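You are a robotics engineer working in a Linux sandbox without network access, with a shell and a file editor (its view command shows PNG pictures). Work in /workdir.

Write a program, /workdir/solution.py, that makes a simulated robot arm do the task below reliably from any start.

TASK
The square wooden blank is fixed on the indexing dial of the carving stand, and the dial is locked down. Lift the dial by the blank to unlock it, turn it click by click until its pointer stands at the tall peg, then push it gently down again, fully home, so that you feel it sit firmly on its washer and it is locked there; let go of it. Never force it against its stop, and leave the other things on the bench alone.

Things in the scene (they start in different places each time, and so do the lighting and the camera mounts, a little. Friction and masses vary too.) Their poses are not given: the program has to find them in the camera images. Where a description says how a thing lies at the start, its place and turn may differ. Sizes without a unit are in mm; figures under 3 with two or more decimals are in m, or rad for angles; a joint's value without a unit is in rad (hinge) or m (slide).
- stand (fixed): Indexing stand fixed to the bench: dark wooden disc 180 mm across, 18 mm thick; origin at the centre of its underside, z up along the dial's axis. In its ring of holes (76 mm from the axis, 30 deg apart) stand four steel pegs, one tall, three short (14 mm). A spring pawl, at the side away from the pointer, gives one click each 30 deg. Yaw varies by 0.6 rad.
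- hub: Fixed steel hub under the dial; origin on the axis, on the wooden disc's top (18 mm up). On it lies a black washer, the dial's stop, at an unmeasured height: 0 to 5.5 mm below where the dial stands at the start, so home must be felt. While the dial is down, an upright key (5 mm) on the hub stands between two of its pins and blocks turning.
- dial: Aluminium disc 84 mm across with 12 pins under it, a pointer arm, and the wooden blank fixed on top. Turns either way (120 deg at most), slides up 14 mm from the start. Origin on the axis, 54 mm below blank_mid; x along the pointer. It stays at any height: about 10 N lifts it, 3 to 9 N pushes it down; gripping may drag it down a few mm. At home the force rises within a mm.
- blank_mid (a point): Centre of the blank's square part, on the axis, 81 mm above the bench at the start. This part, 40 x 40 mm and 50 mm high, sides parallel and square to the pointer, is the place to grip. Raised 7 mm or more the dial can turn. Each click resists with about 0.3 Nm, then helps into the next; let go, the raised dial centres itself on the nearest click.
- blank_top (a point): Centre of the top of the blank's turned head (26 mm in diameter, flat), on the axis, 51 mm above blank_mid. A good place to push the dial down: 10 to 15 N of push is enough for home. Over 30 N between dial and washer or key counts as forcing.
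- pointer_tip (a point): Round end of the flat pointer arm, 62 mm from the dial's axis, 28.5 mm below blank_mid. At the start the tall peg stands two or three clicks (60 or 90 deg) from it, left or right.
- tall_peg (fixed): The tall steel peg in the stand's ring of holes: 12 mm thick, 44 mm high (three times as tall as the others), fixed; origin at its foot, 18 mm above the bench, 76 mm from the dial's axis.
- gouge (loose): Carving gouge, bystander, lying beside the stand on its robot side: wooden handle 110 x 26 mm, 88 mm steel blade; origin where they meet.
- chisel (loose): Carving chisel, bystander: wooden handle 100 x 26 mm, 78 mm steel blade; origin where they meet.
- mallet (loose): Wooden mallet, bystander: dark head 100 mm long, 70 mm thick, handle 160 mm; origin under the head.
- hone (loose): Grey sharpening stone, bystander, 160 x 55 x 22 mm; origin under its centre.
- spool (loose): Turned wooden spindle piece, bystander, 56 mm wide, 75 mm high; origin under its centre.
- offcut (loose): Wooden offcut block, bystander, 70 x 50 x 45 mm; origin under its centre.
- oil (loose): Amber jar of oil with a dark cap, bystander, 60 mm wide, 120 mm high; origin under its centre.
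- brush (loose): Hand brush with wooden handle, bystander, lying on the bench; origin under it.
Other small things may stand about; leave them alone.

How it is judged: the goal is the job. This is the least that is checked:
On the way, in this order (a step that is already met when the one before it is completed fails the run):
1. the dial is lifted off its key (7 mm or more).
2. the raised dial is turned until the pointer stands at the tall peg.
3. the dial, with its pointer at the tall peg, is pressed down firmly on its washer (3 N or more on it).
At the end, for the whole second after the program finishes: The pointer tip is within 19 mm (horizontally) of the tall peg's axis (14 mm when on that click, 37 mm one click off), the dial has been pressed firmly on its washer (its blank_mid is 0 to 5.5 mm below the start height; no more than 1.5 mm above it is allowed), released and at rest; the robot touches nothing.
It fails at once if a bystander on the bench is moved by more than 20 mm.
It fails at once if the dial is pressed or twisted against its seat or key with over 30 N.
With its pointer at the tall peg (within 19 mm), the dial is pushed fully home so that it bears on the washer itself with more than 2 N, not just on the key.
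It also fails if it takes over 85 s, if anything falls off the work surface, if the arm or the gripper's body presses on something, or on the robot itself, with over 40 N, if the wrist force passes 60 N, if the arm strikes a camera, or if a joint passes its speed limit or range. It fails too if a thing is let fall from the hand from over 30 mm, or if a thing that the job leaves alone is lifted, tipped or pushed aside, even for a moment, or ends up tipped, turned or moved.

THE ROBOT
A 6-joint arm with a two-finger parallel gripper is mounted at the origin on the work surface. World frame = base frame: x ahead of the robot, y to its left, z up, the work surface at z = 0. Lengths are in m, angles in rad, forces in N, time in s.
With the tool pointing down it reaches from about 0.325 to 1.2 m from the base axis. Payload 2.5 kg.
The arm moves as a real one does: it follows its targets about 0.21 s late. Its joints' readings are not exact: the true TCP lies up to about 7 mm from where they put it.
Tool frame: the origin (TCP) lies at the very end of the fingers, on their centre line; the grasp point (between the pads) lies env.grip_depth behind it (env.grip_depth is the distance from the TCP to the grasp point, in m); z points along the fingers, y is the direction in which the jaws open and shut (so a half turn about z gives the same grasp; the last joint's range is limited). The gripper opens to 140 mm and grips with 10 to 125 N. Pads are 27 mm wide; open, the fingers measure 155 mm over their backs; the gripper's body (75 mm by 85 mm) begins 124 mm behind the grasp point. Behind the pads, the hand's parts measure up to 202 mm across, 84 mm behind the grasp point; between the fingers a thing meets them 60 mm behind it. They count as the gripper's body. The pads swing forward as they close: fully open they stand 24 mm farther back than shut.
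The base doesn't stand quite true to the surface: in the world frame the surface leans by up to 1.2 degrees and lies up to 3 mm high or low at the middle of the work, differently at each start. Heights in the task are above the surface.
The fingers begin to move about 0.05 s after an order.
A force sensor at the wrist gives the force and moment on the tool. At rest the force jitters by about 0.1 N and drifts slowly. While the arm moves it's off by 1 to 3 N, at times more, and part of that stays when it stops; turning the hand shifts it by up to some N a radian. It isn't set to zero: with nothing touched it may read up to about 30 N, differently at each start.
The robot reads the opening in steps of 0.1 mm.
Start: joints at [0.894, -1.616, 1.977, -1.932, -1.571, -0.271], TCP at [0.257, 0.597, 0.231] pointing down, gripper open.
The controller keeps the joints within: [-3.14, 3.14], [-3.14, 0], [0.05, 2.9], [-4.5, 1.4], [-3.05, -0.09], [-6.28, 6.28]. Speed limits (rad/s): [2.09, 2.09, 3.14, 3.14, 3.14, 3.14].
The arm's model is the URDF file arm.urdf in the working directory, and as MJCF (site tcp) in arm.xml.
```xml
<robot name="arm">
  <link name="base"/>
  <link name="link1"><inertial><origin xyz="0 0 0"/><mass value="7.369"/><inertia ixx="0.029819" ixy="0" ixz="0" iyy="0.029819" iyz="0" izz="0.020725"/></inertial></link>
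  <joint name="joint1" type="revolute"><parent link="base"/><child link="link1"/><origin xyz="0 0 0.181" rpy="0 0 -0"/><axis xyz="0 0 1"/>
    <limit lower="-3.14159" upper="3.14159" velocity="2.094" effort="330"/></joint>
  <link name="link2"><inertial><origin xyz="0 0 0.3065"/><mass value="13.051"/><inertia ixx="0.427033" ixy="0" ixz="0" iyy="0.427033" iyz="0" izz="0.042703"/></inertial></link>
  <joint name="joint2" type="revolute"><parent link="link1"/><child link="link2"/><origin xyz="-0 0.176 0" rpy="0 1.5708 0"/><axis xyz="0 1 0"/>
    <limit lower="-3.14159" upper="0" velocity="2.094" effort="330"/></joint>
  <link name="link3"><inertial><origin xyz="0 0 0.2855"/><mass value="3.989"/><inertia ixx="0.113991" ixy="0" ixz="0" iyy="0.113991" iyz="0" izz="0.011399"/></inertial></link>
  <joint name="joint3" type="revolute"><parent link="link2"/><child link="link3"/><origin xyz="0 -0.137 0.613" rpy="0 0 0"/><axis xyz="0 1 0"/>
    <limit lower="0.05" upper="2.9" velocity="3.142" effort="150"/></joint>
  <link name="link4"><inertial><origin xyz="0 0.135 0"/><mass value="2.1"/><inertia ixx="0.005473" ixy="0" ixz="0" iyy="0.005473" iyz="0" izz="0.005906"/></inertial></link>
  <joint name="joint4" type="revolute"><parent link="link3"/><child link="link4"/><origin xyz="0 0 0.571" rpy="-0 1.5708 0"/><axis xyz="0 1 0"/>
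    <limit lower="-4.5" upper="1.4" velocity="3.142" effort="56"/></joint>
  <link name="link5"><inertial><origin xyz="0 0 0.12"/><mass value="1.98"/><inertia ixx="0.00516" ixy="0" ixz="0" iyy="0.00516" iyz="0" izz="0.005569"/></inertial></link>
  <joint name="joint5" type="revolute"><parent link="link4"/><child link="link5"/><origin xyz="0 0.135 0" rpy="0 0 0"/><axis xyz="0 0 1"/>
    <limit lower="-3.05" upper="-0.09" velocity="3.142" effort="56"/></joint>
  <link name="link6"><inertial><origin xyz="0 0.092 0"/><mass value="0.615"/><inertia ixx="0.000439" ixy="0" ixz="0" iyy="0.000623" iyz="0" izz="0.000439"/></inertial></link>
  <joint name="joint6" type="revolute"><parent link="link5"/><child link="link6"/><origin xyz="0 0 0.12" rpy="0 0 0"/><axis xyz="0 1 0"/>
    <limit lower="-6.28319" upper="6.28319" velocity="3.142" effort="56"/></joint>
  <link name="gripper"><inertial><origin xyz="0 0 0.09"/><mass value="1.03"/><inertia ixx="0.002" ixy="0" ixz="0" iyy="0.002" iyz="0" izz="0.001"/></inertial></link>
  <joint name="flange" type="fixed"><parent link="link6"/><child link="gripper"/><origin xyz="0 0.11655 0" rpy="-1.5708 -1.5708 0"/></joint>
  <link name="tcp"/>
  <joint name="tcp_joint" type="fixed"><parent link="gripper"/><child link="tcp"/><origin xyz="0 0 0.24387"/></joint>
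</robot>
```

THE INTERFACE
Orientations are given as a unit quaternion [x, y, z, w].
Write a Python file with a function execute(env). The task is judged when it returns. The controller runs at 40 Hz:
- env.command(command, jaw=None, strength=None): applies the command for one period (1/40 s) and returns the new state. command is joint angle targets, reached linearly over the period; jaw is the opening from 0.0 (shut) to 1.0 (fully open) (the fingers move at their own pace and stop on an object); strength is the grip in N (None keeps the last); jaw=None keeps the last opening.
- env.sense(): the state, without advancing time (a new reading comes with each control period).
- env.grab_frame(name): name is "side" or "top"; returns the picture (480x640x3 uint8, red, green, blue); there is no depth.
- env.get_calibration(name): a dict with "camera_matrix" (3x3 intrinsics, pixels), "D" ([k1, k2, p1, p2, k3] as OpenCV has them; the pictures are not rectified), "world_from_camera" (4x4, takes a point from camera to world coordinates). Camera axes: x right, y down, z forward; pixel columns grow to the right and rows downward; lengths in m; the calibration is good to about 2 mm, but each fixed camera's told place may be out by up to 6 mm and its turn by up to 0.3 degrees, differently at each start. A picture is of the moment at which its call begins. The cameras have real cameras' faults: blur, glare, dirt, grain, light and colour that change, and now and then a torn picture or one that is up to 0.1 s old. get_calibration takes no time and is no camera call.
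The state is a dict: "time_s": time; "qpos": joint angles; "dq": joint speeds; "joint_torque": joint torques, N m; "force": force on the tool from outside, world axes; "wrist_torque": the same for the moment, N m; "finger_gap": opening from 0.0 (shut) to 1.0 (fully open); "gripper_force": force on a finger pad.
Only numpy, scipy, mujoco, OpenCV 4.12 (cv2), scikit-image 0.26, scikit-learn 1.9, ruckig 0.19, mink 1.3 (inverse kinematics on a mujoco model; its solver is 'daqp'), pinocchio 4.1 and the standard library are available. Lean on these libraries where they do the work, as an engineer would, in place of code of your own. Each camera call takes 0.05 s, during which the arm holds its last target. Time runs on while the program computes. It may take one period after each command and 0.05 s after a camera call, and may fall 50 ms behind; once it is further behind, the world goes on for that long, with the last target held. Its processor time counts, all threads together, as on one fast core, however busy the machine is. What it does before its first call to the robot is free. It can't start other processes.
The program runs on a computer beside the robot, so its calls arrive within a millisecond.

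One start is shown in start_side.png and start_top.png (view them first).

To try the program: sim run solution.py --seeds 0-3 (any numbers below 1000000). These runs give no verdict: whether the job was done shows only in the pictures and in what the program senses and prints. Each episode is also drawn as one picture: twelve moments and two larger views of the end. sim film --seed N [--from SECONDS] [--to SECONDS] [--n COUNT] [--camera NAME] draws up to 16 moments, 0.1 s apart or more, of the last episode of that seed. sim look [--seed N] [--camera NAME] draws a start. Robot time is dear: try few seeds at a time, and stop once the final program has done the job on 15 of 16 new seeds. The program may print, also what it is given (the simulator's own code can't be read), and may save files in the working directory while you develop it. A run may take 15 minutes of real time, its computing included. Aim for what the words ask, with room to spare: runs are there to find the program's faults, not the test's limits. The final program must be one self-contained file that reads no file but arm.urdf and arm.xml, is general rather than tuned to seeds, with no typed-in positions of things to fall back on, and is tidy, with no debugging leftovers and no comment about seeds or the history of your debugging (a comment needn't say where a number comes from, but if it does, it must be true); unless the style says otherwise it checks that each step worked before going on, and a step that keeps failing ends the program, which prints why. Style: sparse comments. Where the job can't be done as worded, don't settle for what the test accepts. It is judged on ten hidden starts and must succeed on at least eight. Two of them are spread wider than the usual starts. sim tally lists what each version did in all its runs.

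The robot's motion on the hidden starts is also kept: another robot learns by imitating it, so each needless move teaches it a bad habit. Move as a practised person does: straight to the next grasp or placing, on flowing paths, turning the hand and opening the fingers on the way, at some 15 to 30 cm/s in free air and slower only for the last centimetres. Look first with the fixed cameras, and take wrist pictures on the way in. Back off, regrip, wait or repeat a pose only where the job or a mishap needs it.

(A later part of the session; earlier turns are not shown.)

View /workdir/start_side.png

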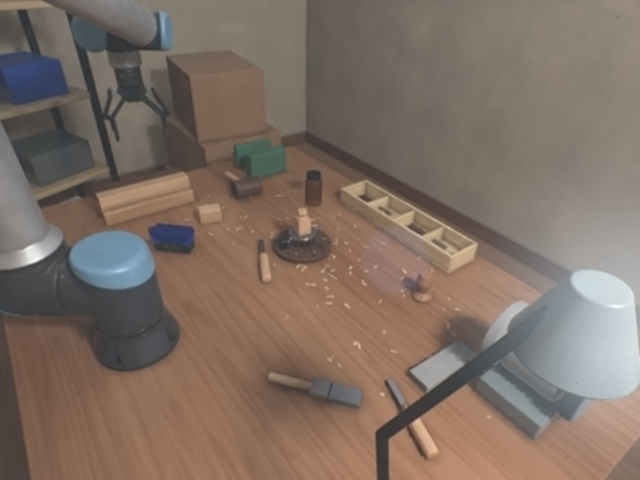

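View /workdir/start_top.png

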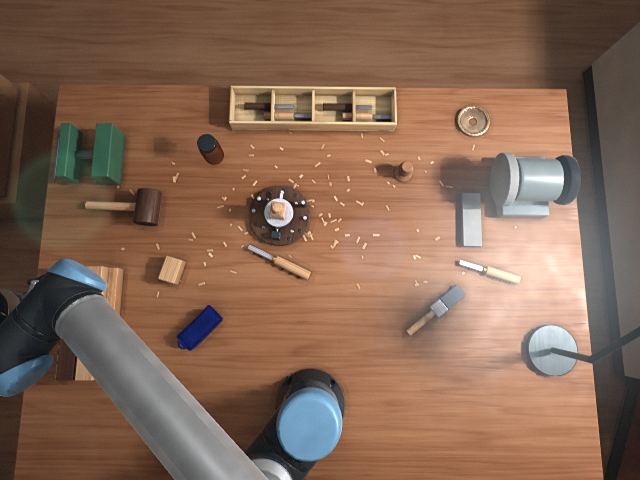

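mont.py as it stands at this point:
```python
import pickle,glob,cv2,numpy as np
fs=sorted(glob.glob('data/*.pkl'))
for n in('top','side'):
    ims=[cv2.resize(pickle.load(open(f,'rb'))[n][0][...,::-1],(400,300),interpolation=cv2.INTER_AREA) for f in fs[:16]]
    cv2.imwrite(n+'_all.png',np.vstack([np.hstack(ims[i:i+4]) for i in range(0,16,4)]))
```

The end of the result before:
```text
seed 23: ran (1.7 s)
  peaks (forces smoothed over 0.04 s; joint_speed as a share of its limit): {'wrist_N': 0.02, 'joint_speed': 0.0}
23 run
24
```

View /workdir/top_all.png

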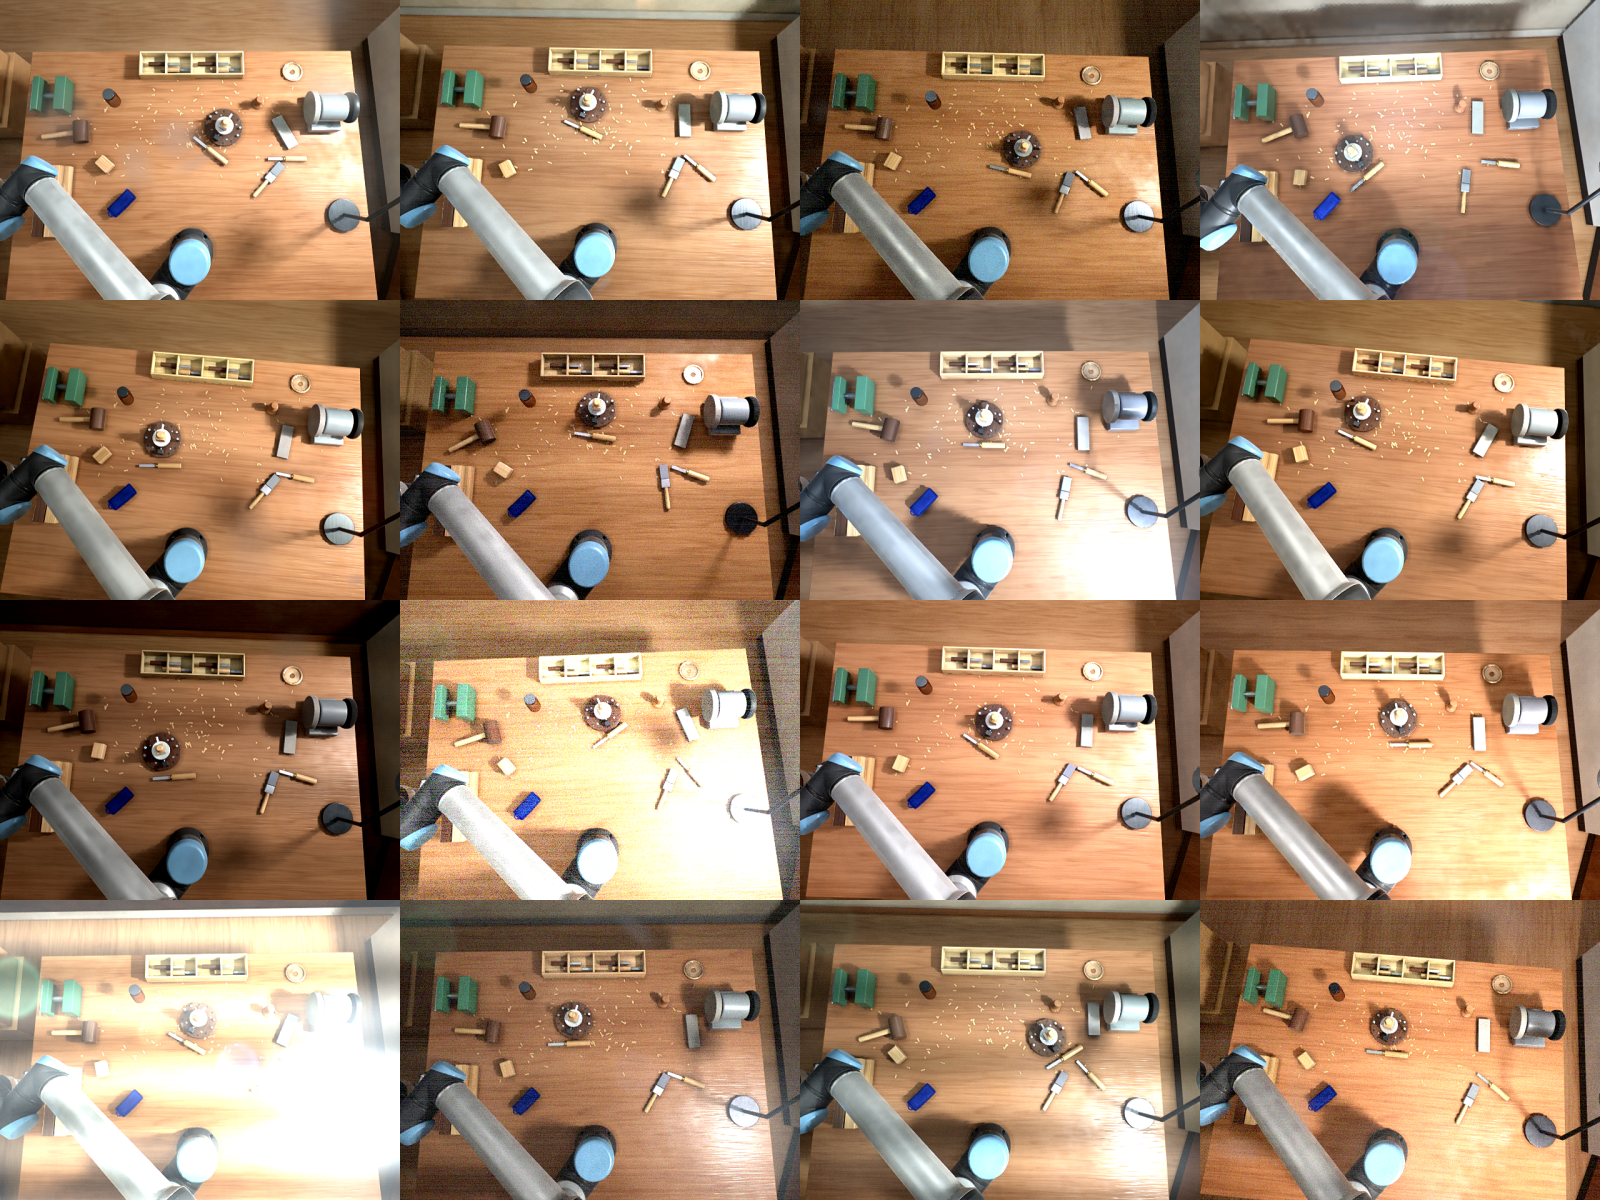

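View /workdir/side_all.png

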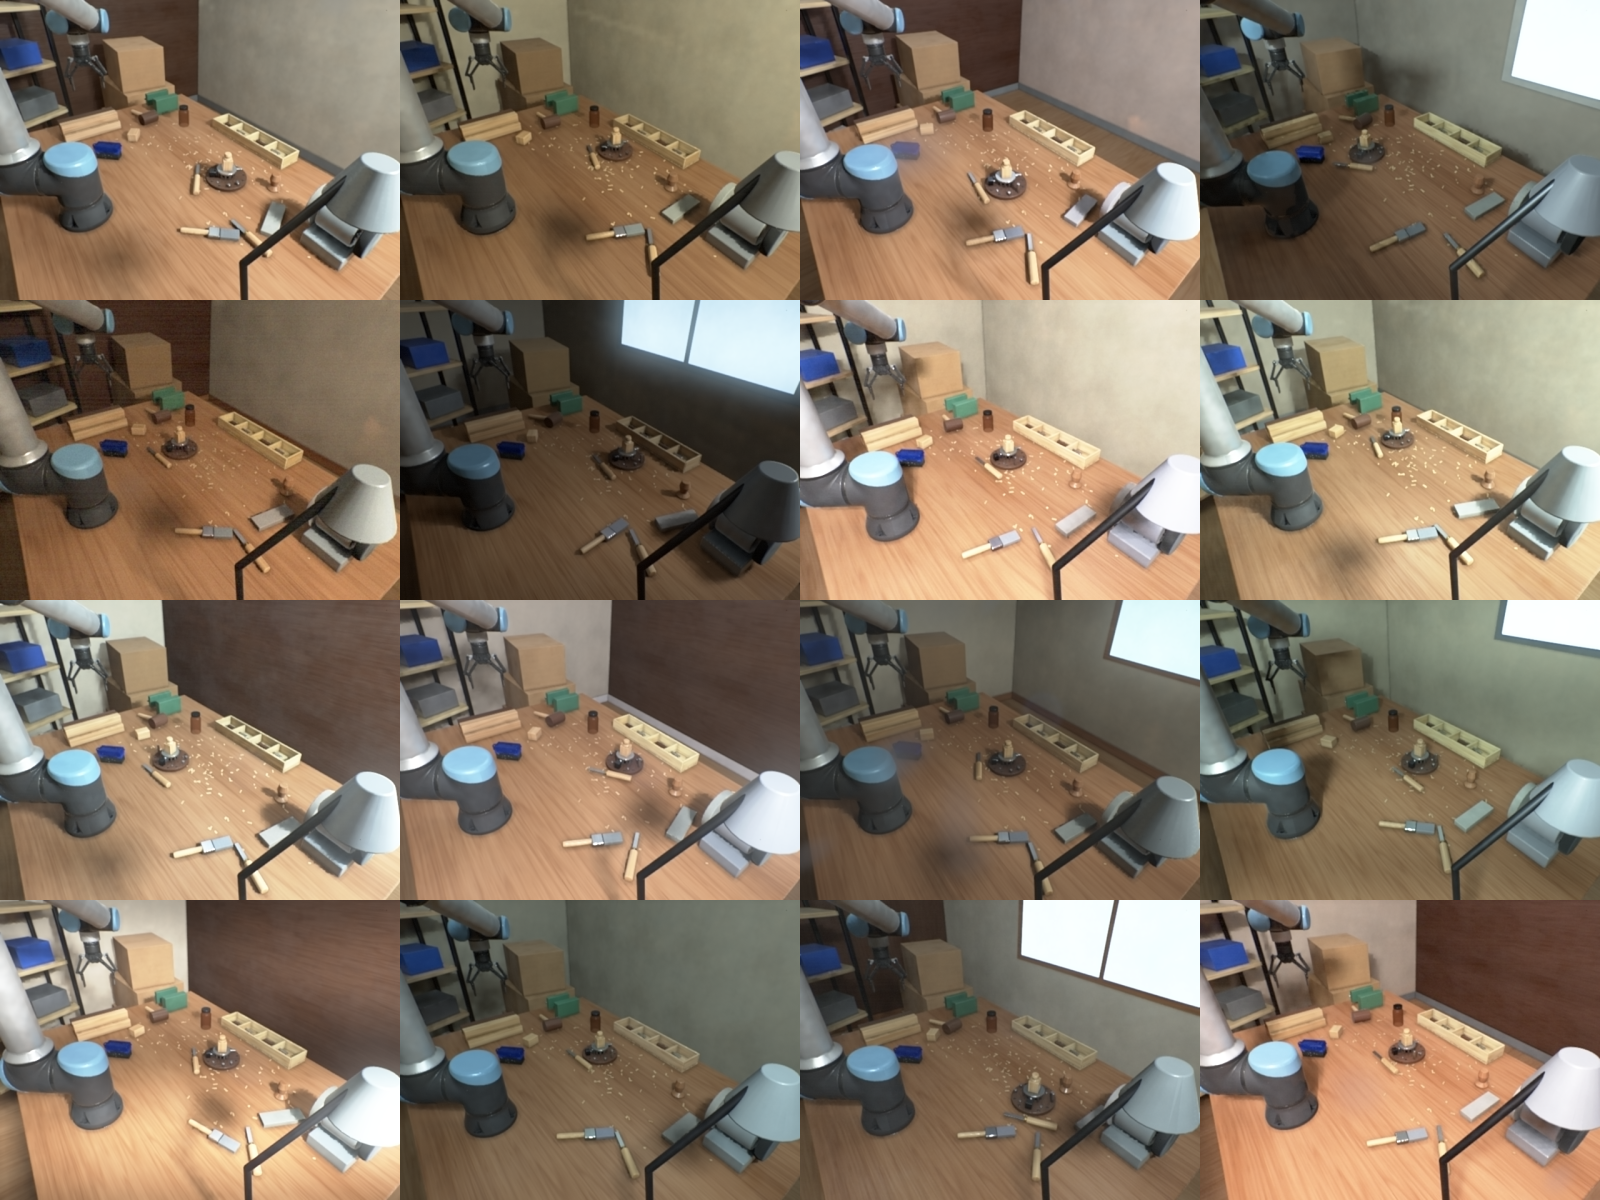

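```bash
cd /workdir; cat > v0.py <<'E'
import pickle,glob,cv2,numpy as np
def proj(c,P):
    T=np.linalg.inv(c['world_from_camera']);p=P@T[:3,:3].T+T[:3,3]
    x=p[...,:2]/p[...,2:];r=(x**2).sum(-1,keepdims=True);D=c['D']
    x=x*(1+D[0]*r+D[1]*r*r);K=c['camera_matrix']
    return x*K[0,0]+K[:2,2]
def coarse(c,im):
    s=.003;xs=np.arange(.2,1.1,s);ys=np.arange(-.6,.6,s)
    X,Y=np.meshgrid(xs,ys,indexing='ij');uv=proj(c,np.stack([X,Y,0*X+.025],-1)).astype('f4')
    w=cv2.remap(im,uv,None,cv2.INTER_LINEAR,borderMode=cv2.BORDER_REPLICATE)
    g=np.log(w.mean(-1)+10).astype('f4')
    a=np.arange(-36,37)*s;r=np.hypot(*np.meshgrid(a,a))
    t=np.where(r<.042,1,np.where(r<.09,0,.8)).astype('f4')
    m=cv2.matchTemplate(g,t,cv2.TM_CCOEFF_NORMED);i,j=np.unravel_index(m.argmax(),m.shape)
    b=m.max();m[max(i-15,0):i+15,max(j-15,0):j+15]=0
    return np.array([xs[i+36],ys[j+36]]),b,m.max()
if __name__=='__main__':
  out=[]
  for k,f in enumerate(sorted(glob.glob('data/*.pkl'))):
    d=pickle.load(open(f,'rb'));im={n:np.median(d[n],0).astype('f4') for n in('top','side')}
    p,b,b2=coarse(d['cal']['top'],im['top']);print(k,p,b,b2)
    t=[]
    for n in im:
        u=proj(d['cal'][n],np.r_[p,.035]);c=cv2.getRectSubPix(im[n],(80,80),tuple(np.round(u)+.5))
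        lo,hi=np.percentile(c,[.2,99.8]);c=np.clip((c-lo)/(hi-lo),0,1)**.7*255
        t.append(cv2.resize(c[...,::-1],None,fx=4,fy=4,interpolation=cv2.INTER_CUBIC))
    t=np.hstack(t);cv2.putText(t,str(k),(5,20),0,.7,(255,0,0),2);out.append(t)
  for a in(0,12): cv2.imwrite('c%d.png'%a,np.vstack([np.hstack(out[i:i+3]) for i in range(a,a+12,3)]))
E
python v0.py
```

View /workdir/c0.png

View /workdir/c12.png

```text
0 [ 0.563 -0.15 ] 0.5014028 0.40122262
1 [0.656 0.051] 0.5602981 0.4655914
2 [ 0.464 -0.144] 0.56683326 0.34438163
3 [0.443 0.201] 0.71749896 0.37172112
4 [0.491 0.165] 0.63871807 0.3048028
5 [0.839 0.219] 0.49038213 0.41200155
6 [0.593 0.039] 0.7029809 0.368771
7 [0.614 0.18 ] 0.56214494 0.36782295
8 [0.437 0.135] 0.6830186 0.44456404
9 [ 0.644 -0.048] 0.59151095 0.3016565
10 [ 0.563 -0.009] 0.6279982 0.36815107
11 [ 0.605 -0.024] 0.59717536 0.2940364
12 [ 0.596 -0.006] 0.60195327 0.37394026
13 [0.596 0.102] 0.6163333 0.40555966
14 [ 0.497 -0.261] 0.48934293 0.3989742
15 [0.572 0.039] 0.6963498 0.3186642
16 [ 0.56  -0.045] 0.6487063 0.30994883
17 [0.845 0.225] 0.45881233 0.44109952
18 [0.5   0.084] 0.6268633 0.3174359
19 [0.446 0.18 ] 0.68332034 0.37823197
20 [0.569 0.06 ] 0.6786945 0.34930527
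21 [0.566 0.138] 0.67116475 0.36495268
22 [ 0.47  -0.153] 0.47644988 0.46779788
23 [0.608 0.048] 0.5483169 0.37139535
[ WARN:0@2.694] global loadsave.cpp:1063 imwrite_ Unsupported depth image for selected encoder is fallbacked to CV_8U.
```

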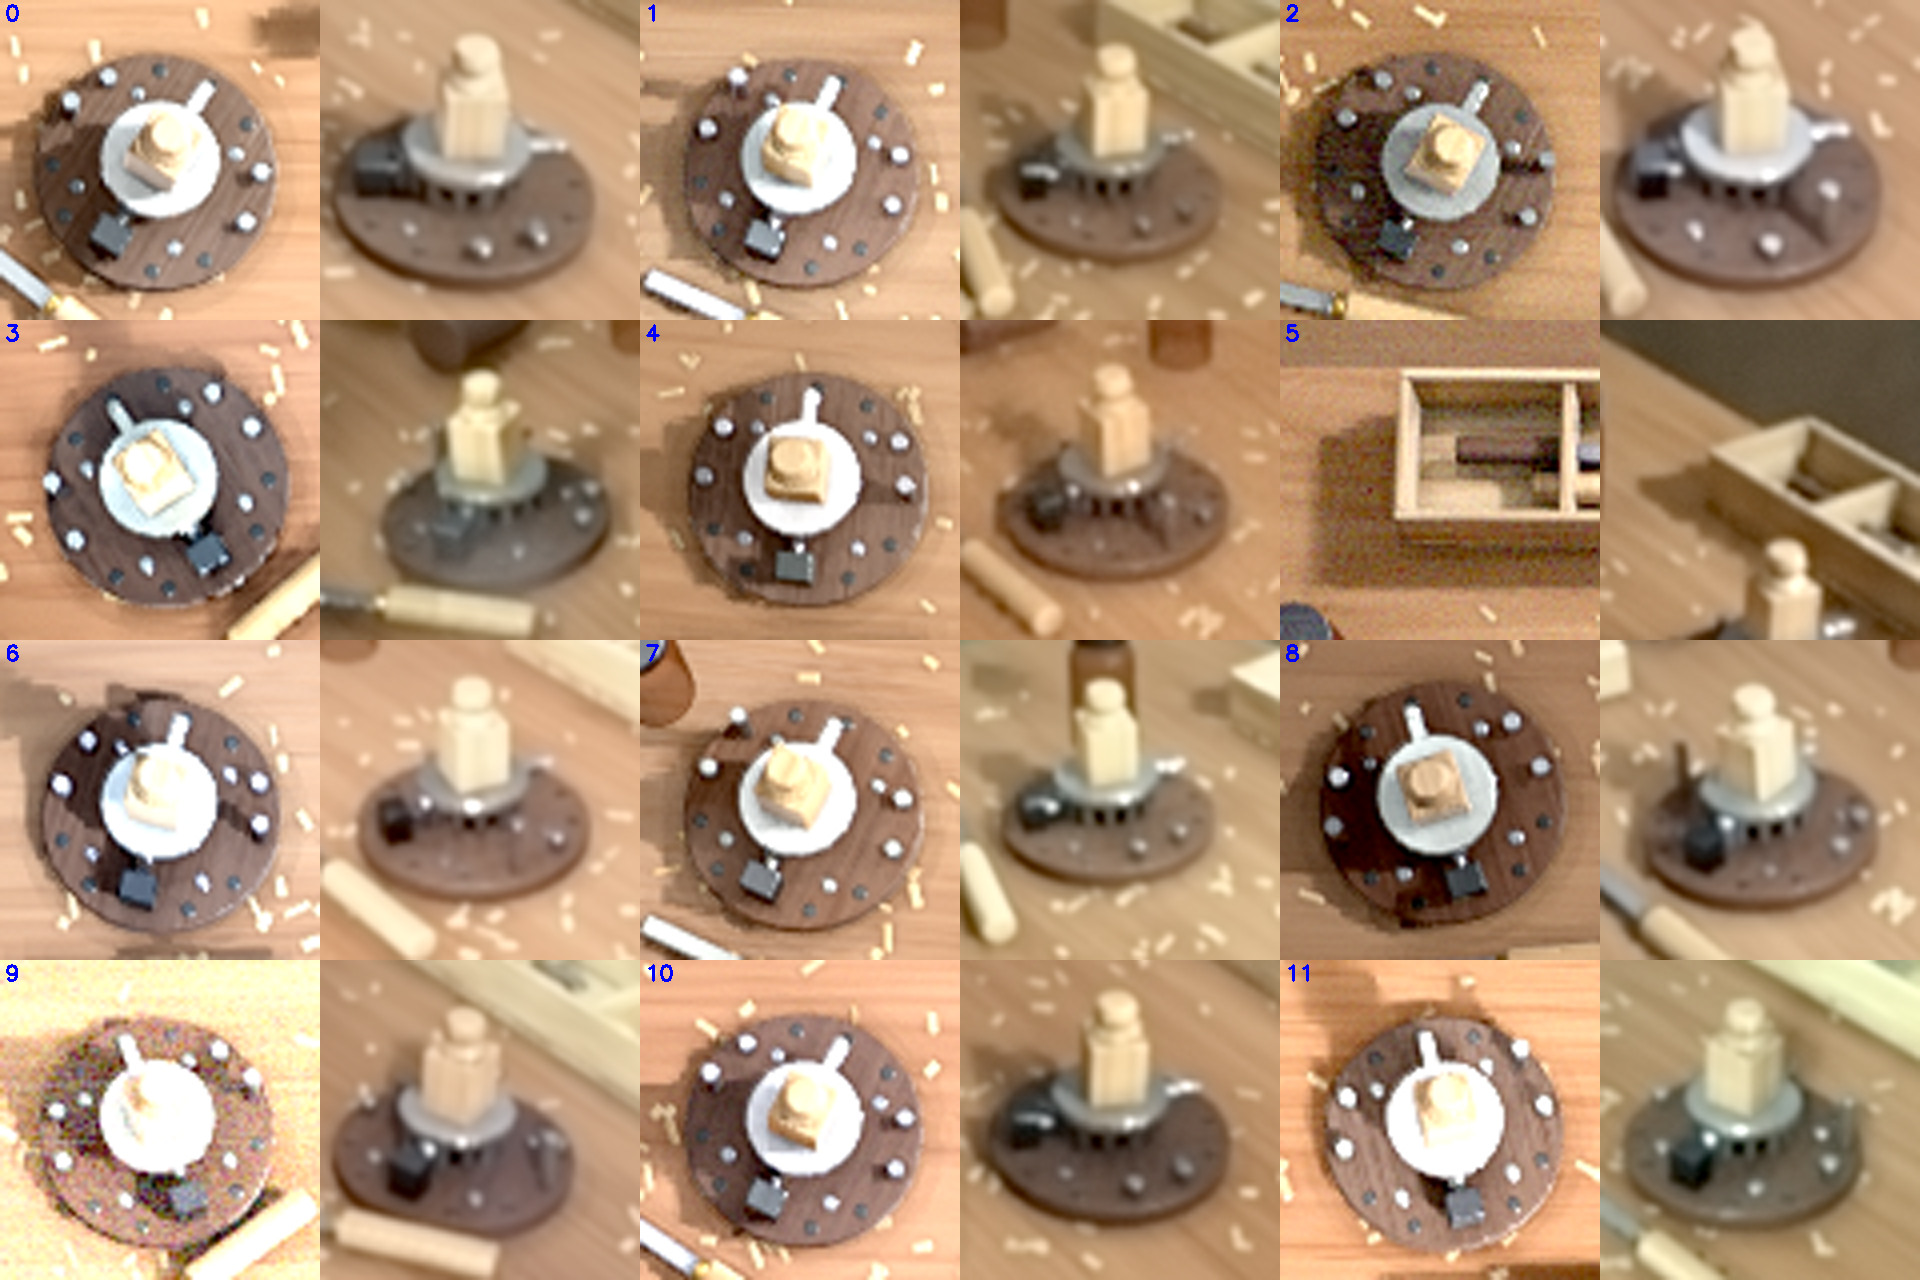

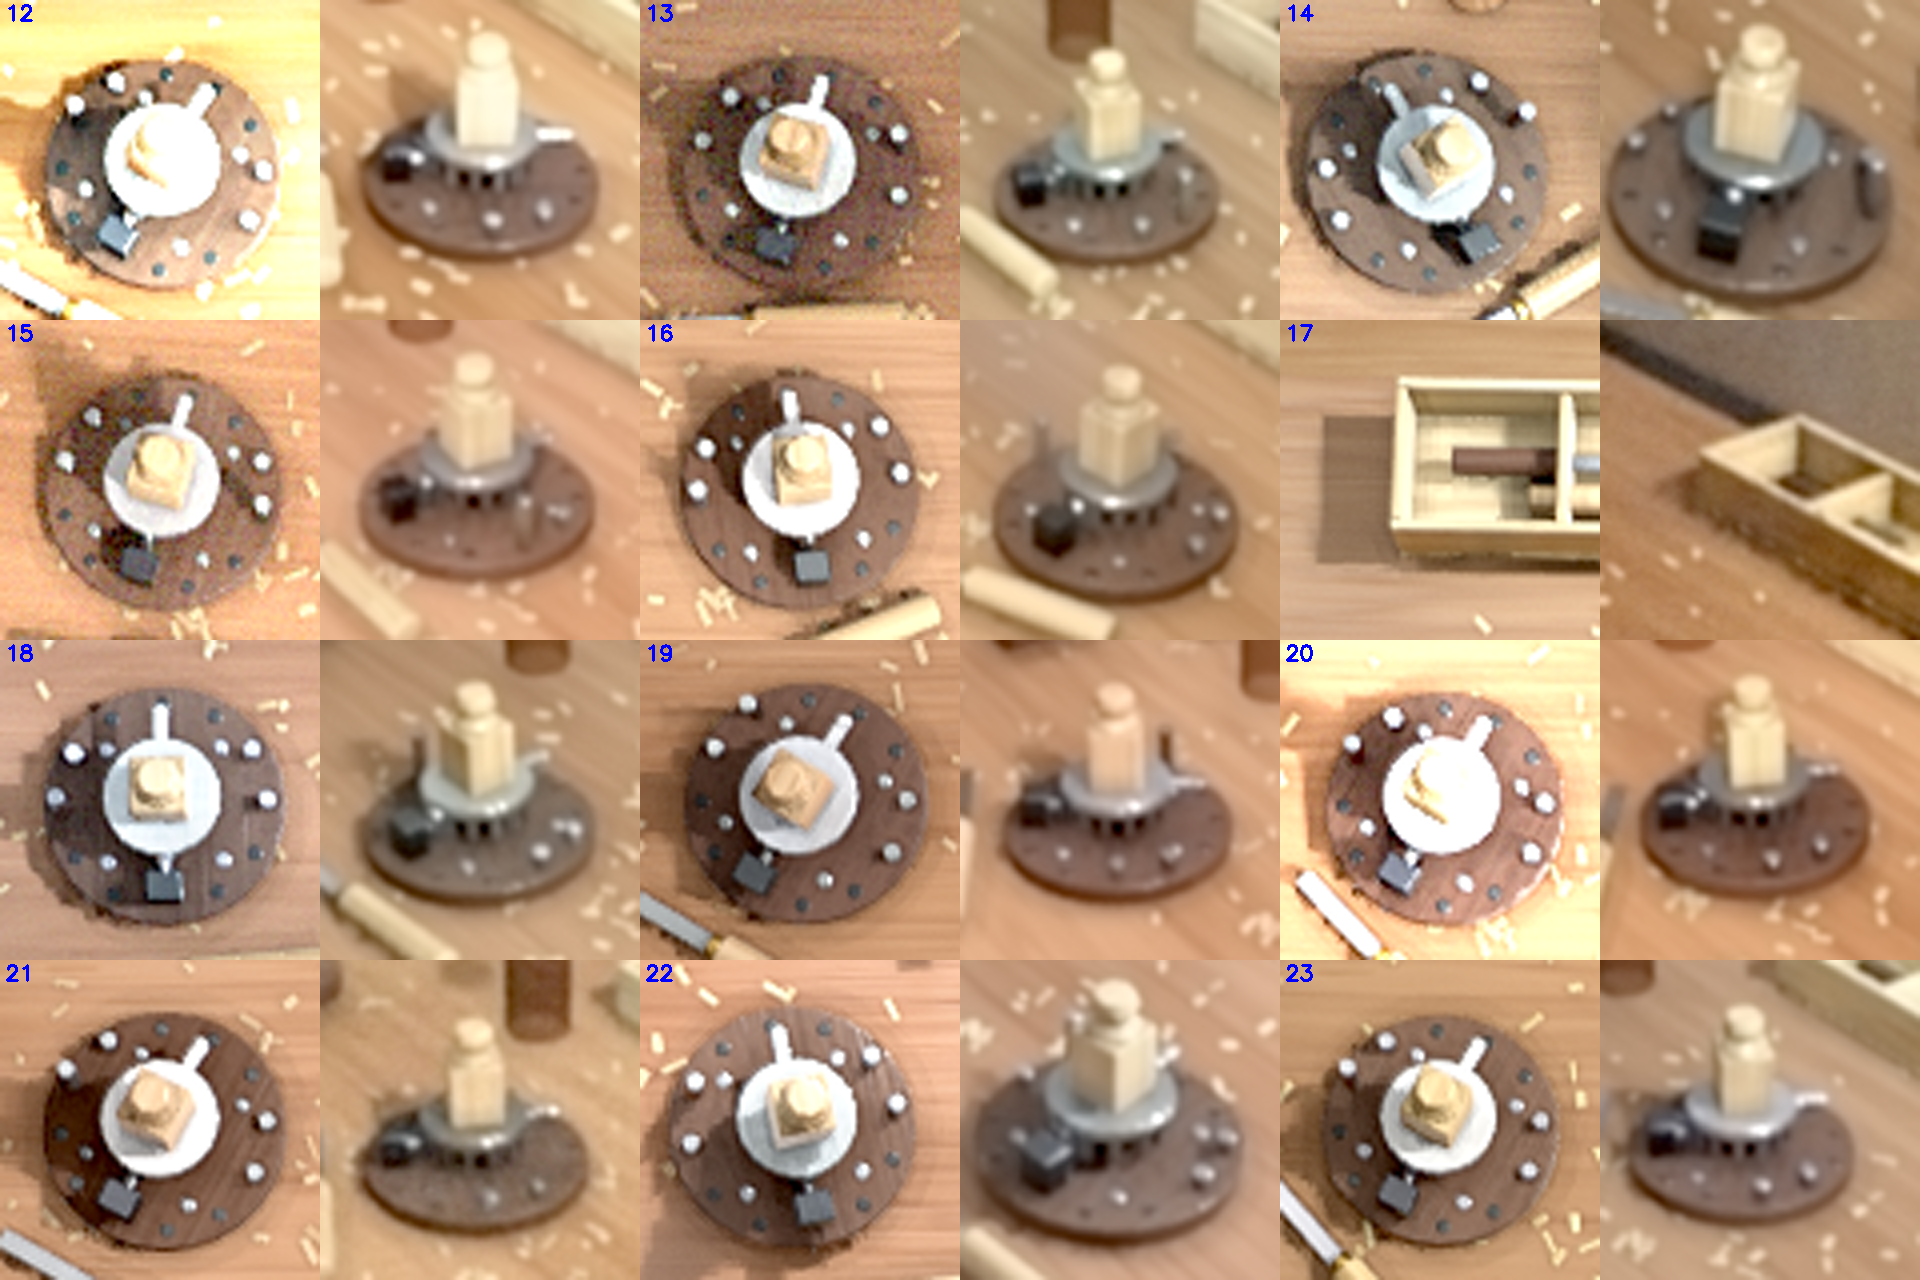

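```bash
cd /workdir; cat > vis.py <<'E'
import cv2
import numpy as np
from scipy.optimize import least_squares
cv2.setNumThreads(1)

CLICK = np.pi / 6
PEG_CLICKS = (-3, -2, 2, 3)
G=dict(hole=.0045,screw_r=.055,screw=.0045,pawl_x=-.072,pawl_a=.011,pawl_b=.012,pawl_h=.04,dial0=.048,dial1=.056,ptr=.005,ptr_x=.062,hub=.033,peg=.006,head=.013)

class Camera:
    def __init__(self, calibration):
        self.K = np.asarray(calibration["camera_matrix"], float)
        self.D = np.asarray(calibration["D"], float)
        pose = np.asarray(calibration["world_from_camera"], float)
        self.R, self.origin = pose[:3, :3], pose[:3, 3]

    def project(self, points):
        local = (points - self.origin) @ self.R
        xy = local[..., :2] / local[..., 2:]
        r2 = (xy ** 2).sum(-1, keepdims=True)
        xy = xy * (1 + r2 * (self.D[0] + r2 * (self.D[1] + r2 * self.D[4])))
        return xy * np.diag(self.K)[:2] + self.K[:2, 2]

    def rays(self, pixels):
        xy = cv2.undistortPoints(pixels.reshape(-1, 1, 2).astype(float), self.K, self.D)[:, 0]
        return np.c_[xy, np.ones(len(xy))] @ self.R.T


def stand_candidates(camera, image, count=3):
    step, half = 0.003, 35
    xs, ys = np.arange(0.15, 1.1, step), np.arange(-0.65, 0.65, step)
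    x, y = np.meshgrid(xs, ys, indexing="ij")
    pixels = camera.project(np.stack([x, y, np.full_like(x, 0.03)], -1)).astype(np.float32)
    plan = np.log(cv2.remap(image, pixels, None, cv2.INTER_LINEAR, borderMode=cv2.BORDER_REPLICATE) + 10)
    axis = np.arange(-half, half + 1) * step
    r = np.hypot(*np.meshgrid(axis, axis))
    score = 0
    for channel, dial, bench in ((0, 1.0, 1.0), (2, 1.0, 0.4)):
        template = np.where(r < 0.042, dial, np.where(r < 0.09, 0, bench)).astype(np.float32)
        score = score + cv2.matchTemplate(plan[..., channel].copy(), template, cv2.TM_CCOEFF_NORMED)
    found = []
    for _ in range(count):
        i, j = np.unravel_index(score.argmax(), score.shape)
        found.append(np.array([xs[i + half], ys[j + half],score.max()]))
        score[max(i - 20, 0):i + 20, max(j - 20, 0):j + 20] = -2
    return found


class StandView:
    """A patch of one picture, compared with a drawing of the stand whose parts take their best colours."""

    def __init__(self, camera, image, xy, blur):
        self.camera, self.blur = camera, blur
        centre = np.r_[xy, 0.03]
        self.pixel = np.linalg.norm(centre - camera.origin) / camera.K[0, 0]
        ring = np.array([[np.cos(a), np.sin(a), 0] for a in np.arange(12) * CLICK])
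        outline = camera.project(np.r_[ring * 0.105 + [*xy, 0], ring * 0.095 + [*xy, 0.065], ring * 0.03 + [*xy, 0.145]])
        u0, v0 = np.maximum(outline.min(0).astype(int), 0)
        u1, v1 = np.minimum(outline.max(0).astype(int) + 2, image.shape[1::-1])
        self.patch = image[v0:v1, u0:u1]
        self.shape = self.patch.shape[:2]
        u, v = np.meshgrid(np.arange(u0, u1), np.arange(v0, v1))
        rays = camera.rays(np.stack([u, v], -1))
        slope = (rays[:, 0] + 1j * rays[:, 1]) / rays[:, 2]
        self.slope = slope.astype(np.complex64)
        self.ground = (complex(*camera.origin[:2]) - slope * camera.origin[2]).astype(np.complex64)
        self.target = self.detail(np.sqrt(self.patch)).reshape(-1, 3)
        inside = np.zeros(self.shape, np.uint8)
        cv2.fillConvexPoly(inside, cv2.convexHull(np.int32(outline - [u0, v0])), 1)
        self.inside = inside.reshape(-1, 1).astype(np.float32)
        self.weight = self.inside

    @staticmethod
    def detail(image):
        return image - 0.9*cv2.blur(image, (11, 11))

    def parts(self, pose, tall):
        """Signed distances to the outlines of the parts, from the bottom up."""
        turn = np.complex64(np.exp(-1j * pose[2]))
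        ground, slope = (self.ground - np.complex64(complex(*pose[:2]))) * turn, self.slope * turn
        back=-slope.conj()/abs(slope)**2
        def disc(at, z, radius):
            return abs(ground + slope * z - complex(at)) - radius

        def post(at, z0, z1, radius):
            offset = ground - complex(at)
            return abs(offset + slope * np.clip((offset * back).real, z0, z1)) - radius

        def box(at, heights, a, b):
            p = ground - at + slope * np.float32(heights)[:, None]
            return np.maximum(abs(p.real) - a, abs(p.imag) - b).min(0)

        def hole(k):
            return 0.076 * np.exp(1j * k * CLICK)
        g={k:float(v) for k,v in G.items()}
        yield post(0, 0, 0.018, 0.09)
        yield disc(0, 0.018, 0.09)
        yield np.min([disc(hole(k), 0.018, g['hole']) for k in (-5, -4, -1, 0, 1, 4, 5)], 0)
        for k in (1, 3, 5, 7):
            yield disc(g['screw_r'] * np.exp(1j * k * np.pi / 4), 0.02, g['screw'])
        def peg(k):
            top = 0.062 if k == tall else 0.032
            yield post(hole(k), 0.018, top, g['peg'])
            yield disc(hole(k), top, g['peg'])
        near = [k for k in PEG_CLICKS if (hole(k) * slope[len(slope)//2].conj()).real > 0]
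        for k in PEG_CLICKS:
            if k not in near: yield from peg(k)
        yield post(0, 0.018, g['dial0'], g['hub'])
        yield box(g['pawl_x'], np.linspace(0.018, g['pawl_h'], 5), g['pawl_a'], g['pawl_b'])
        yield box(g['pawl_x'], [g['pawl_h']], g['pawl_a'], g['pawl_b'])
        p = ground + slope * 0.0535
        yield abs(p - np.clip(p.real, 0, g['ptr_x'])) - g['ptr']
        yield post(0, g['dial0'], g['dial1'], 0.042)
        yield disc(0, g['dial1'], 0.042)
        yield box(0, np.linspace(0.056, 0.106, 12), 0.02, 0.02)
        yield box(0, [0.106], 0.02, 0.02)
        yield post(0, 0.106, 0.132, g['head'])
        yield disc(0, 0.132, g['head'])
        for k in near: yield from peg(k)

    def draw(self, pose, tall):
        cover = np.clip(0.5 - np.array(list(self.parts(pose, tall))) / np.float32(self.pixel), 0, 1)
        clear = np.ones_like(cover[0])
        for layer in cover[::-1]:
            layer *= clear
            clear -= layer
        layers = np.ascontiguousarray(np.r_[cover, [clear]].T).reshape(*self.shape, -1)
        return cv2.GaussianBlur(layers, (0, 0), self.blur)

    def residual(self, pose, tall):
        basis = self.detail(self.draw(pose, tall)).reshape(len(self.target), -1)
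        a, b = basis * self.weight, self.target * self.weight
        self.colours = np.linalg.solve((a.T @ a).astype(float) + 1e-3 * np.eye(a.shape[1]), a.T @ b)
        return b - a @ self.colours

    def cost(self, pose, tall):
        return (self.residual(pose, tall) ** 2).sum()

    def reweight(self,pose,tall):
        self.weight=self.inside
        e=np.linalg.norm(self.residual(pose,tall),axis=1,keepdims=True)
        self.weight=(self.inside/np.sqrt(1+(e/(4*np.median(e[self.inside>0])))**2)).astype('f4')

    def refine(self, pose, tall, free=3, rounds=4):
        pose=np.array(pose,float)
        steps=np.diag([5e-4,5e-4,.008])[:free]
        for _ in range(rounds):
            r=self.residual(pose,tall).ravel()
            J=np.array([self.residual(pose+s,tall).ravel()-r for s in steps]).T
            d=np.linalg.lstsq(J,-r,rcond=None)[0]
            pose+=1.3*np.clip(d,-8,8)@steps
        return pose
E
cat > tv.py <<'E'
import pickle,glob,time,os
os.environ['OMP_NUM_THREADS']=os.environ['OPENBLAS_NUM_THREADS']='1'
from vis import *
np.set_printoptions(precision=3,suppress=True,linewidth=200)
out=[];res=[]
for k,f in enumerate(sorted(glob.glob('data/*.pkl'))):
    d=pickle.load(open(f,'rb'));im={n:np.median(d[n],0).astype('f4') for n in('top','side')}
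    t0=time.time()
    ct,cs=Camera(d['cal']['top']),Camera(d['cal']['side'])
    c=stand_candidates(ct,im['top']);xy=c[0][:2]
    v=StandView(ct,im['top'],xy,.6)
    p=v.refine([*xy,0],None,2,2)
    yaw=min(np.arange(-1.2,1.21,.1),key=lambda a:v.cost([*p[:2],a],None))
    p=v.refine([*p[:2],yaw],None);v.reweight(p,None)
    a=np.array([v.cost(p,t) for t in PEG_CLICKS]);tall=PEG_CLICKS[a.argmin()]
    p=v.refine(p,tall,3,2)
    a=np.array([v.cost(p,t) for t in PEG_CLICKS])
    s=StandView(cs,im['side'],p[:2],1.)
    q=s.refine(p,tall,2,7);s.reweight(q,tall);q=s.refine(q,tall,2,2)
    b=np.array([s.cost(q,t) for t in PEG_CLICKS])
    print(k,np.array([x[2] for x in c]),p,(q-p)[:2]*1e3,tall,(a/a.min()-1)*100,(b/b.min()-1)*100,'%.2f'%(time.time()-t0))
    t=[];res.append((k,p,q,tall))
    for w,pp in((v,p),(s,q)):
        w.cost(pp,tall);m=w.draw(pp,tall)@w.colours;o=np.sqrt(w.patch)
        for x in(o,m):t.append(cv2.resize(np.clip((x-o.min())/np.ptp(o)*255,0,255)[...,::-1].astype('u1'),(240,240),interpolation=cv2.INTER_CUBIC))
    t=np.hstack(t);cv2.putText(t,'%d %d'%(k,tall),(5,20),0,.7,(255,0,0),2);out.append(t)
pickle.dump(res,open('res.pk','wb'))
for a in(0,12): cv2.imwrite('c%d.png'%a,np.vstack([np.hstack(out[i:i+2]) for i in range(a,a+12,2)]))
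E
python tv.py
```

View /workdir/c0.png

```text
0 [1.025 0.838 0.786] [ 0.558 -0.15  -0.587] [-7.688 -3.838] 3 [11.56   9.573  8.937  0.   ] [5.35  4.038 0.    0.02 ] 0.24
1 [1.124 0.974 0.787] [ 0.65   0.049 -0.387] [-1.983 -0.995] 2 [8.681 8.914 0.    9.763] [1.788 2.75  0.    0.544] 0.20
2 [1.083 0.634 0.617] [ 0.459 -0.144 -0.497] [-2.941  3.122] -2 [6.319 0.    4.645 3.1  ] [22.457  0.     8.954  8.288] 0.25
3 [1.497 0.785 0.458] [0.439 0.198 0.537] [  5.034 -16.915] 2 [11.314  9.363  0.    12.53 ] [ 9.795  7.595  0.    12.415] 0.23
4 [1.279 0.64  0.636] [ 0.487  0.16  -0.009] [1.216 2.227] -3 [0.    7.94  7.354 4.81 ] [0.    4.943 3.146 2.421] 0.23
5 [0.953 0.811 0.791] [ 0.84   0.216 -0.223] [-3.882 -4.059] 3 [1.768 1.752 0.339 0.   ] [0.992 3.119 0.386 0.   ] 0.21
6 [1.42  0.617 0.597] [ 0.587  0.037 -0.265] [1.802 4.169] -3 [ 0.     8.173 10.289  9.631] [0.    8.885 3.657 4.373] 0.22
7 [1.152 0.732 0.722] [ 0.608  0.176 -0.328] [ 0.227 10.875] 2 [ 7.129  7.857  0.    12.697] [5.536 6.159 2.081 0.   ] 0.22
8 [1.372 0.896 0.829] [0.436 0.133 0.335] [-3.656 -7.731] 3 [7.645 8.269 8.77  0.   ] [17.052 15.387 12.403  0.   ] 0.23
9 [1.154 0.666 0.578] [ 0.639 -0.048  0.333] [-10.091   4.239] -3 [0.    2.736 4.608 3.097] [0.    0.617 0.072 1.896] 0.25
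10 [1.24  0.764 0.761] [ 0.56  -0.012 -0.433] [2.286 6.603] 3 [11.766 13.6   11.662  0.   ] [10.298  8.802  3.499  0.   ] 0.22
11 [1.258 0.667 0.602] [ 0.599 -0.028  0.23 ] [-4.475  6.539] -2 [5.969 0.    5.084 4.904] [12.219  0.     0.924  2.462] 0.25
12 [1.152 0.708 0.657] [ 0.589 -0.008 -0.573] [10.231  1.804] 3 [7.131 6.951 6.966 0.   ] [17.818  9.383  0.     0.168] 0.24
13 [1.309 0.791 0.556] [ 0.59   0.099 -0.283] [-8.832 -3.594] -2 [10.154  0.    12.629 10.974] [4.287 0.    2.087 2.123] 0.22
14 [1.021 0.769 0.633] [ 0.491 -0.257  0.543] [-1.263 -4.926] -3 [ 0.    11.324  8.078  6.566] [ 0.    16.226 11.018 12.089] 0.27
15 [1.373 0.62  0.55 ] [ 0.566  0.036 -0.187] [7.642 9.226] -3 [0.    9.197 5.605 6.387] [0.    8.446 3.778 4.541] 0.23
16 [1.281 0.628 0.571] [ 0.555 -0.046  0.142] [-4.743 -8.421] 3 [ 7.942  6.605 11.459  0.   ] [6.341 5.988 3.246 0.   ] 0.23
17 [0.918 0.889 0.863] [ 0.841  0.222 -0.331] [-0.15  -0.862] 3 [4.857 4.678 1.033 0.   ] [0.189 4.139 0.496 0.   ] 0.21
18 [1.286 0.775 0.677] [0.498 0.081 0.025] [-1.075  0.184] 3 [8.631 9.179 9.782 0.   ] [20.164 14.29   5.01   0.   ] 0.25
19 [1.361 0.804 0.664] [ 0.444  0.175 -0.527] [ 0.288 -0.211] 2 [ 8.847 10.551  0.    19.931] [29.105 32.373  0.    23.34 ] 0.24
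20 [1.325 0.51  0.478] [ 0.567  0.056 -0.504] [3.7   9.041] 3 [7.708 7.512 7.376 0.   ] [8.363 8.481 0.609 0.   ] 0.23
21 [1.302 0.677 0.659] [ 0.562  0.135 -0.499] [2.371 1.458] 3 [9.05  8.657 7.872 0.   ] [0.    2.039 2.401 2.505] 0.23
22 [0.979 0.969 0.927] [ 0.468 -0.15   0.178] [-0.123  1.839] 2 [14.446 11.958  0.     8.863] [12.888  8.541  0.     6.733] 0.28
23 [1.094 0.856 0.788] [ 0.603  0.048 -0.471] [-9.53   3.195] 3 [11.74   9.191 10.59   0.   ] [14.535 13.899  2.569  0.   ] 0.24
```

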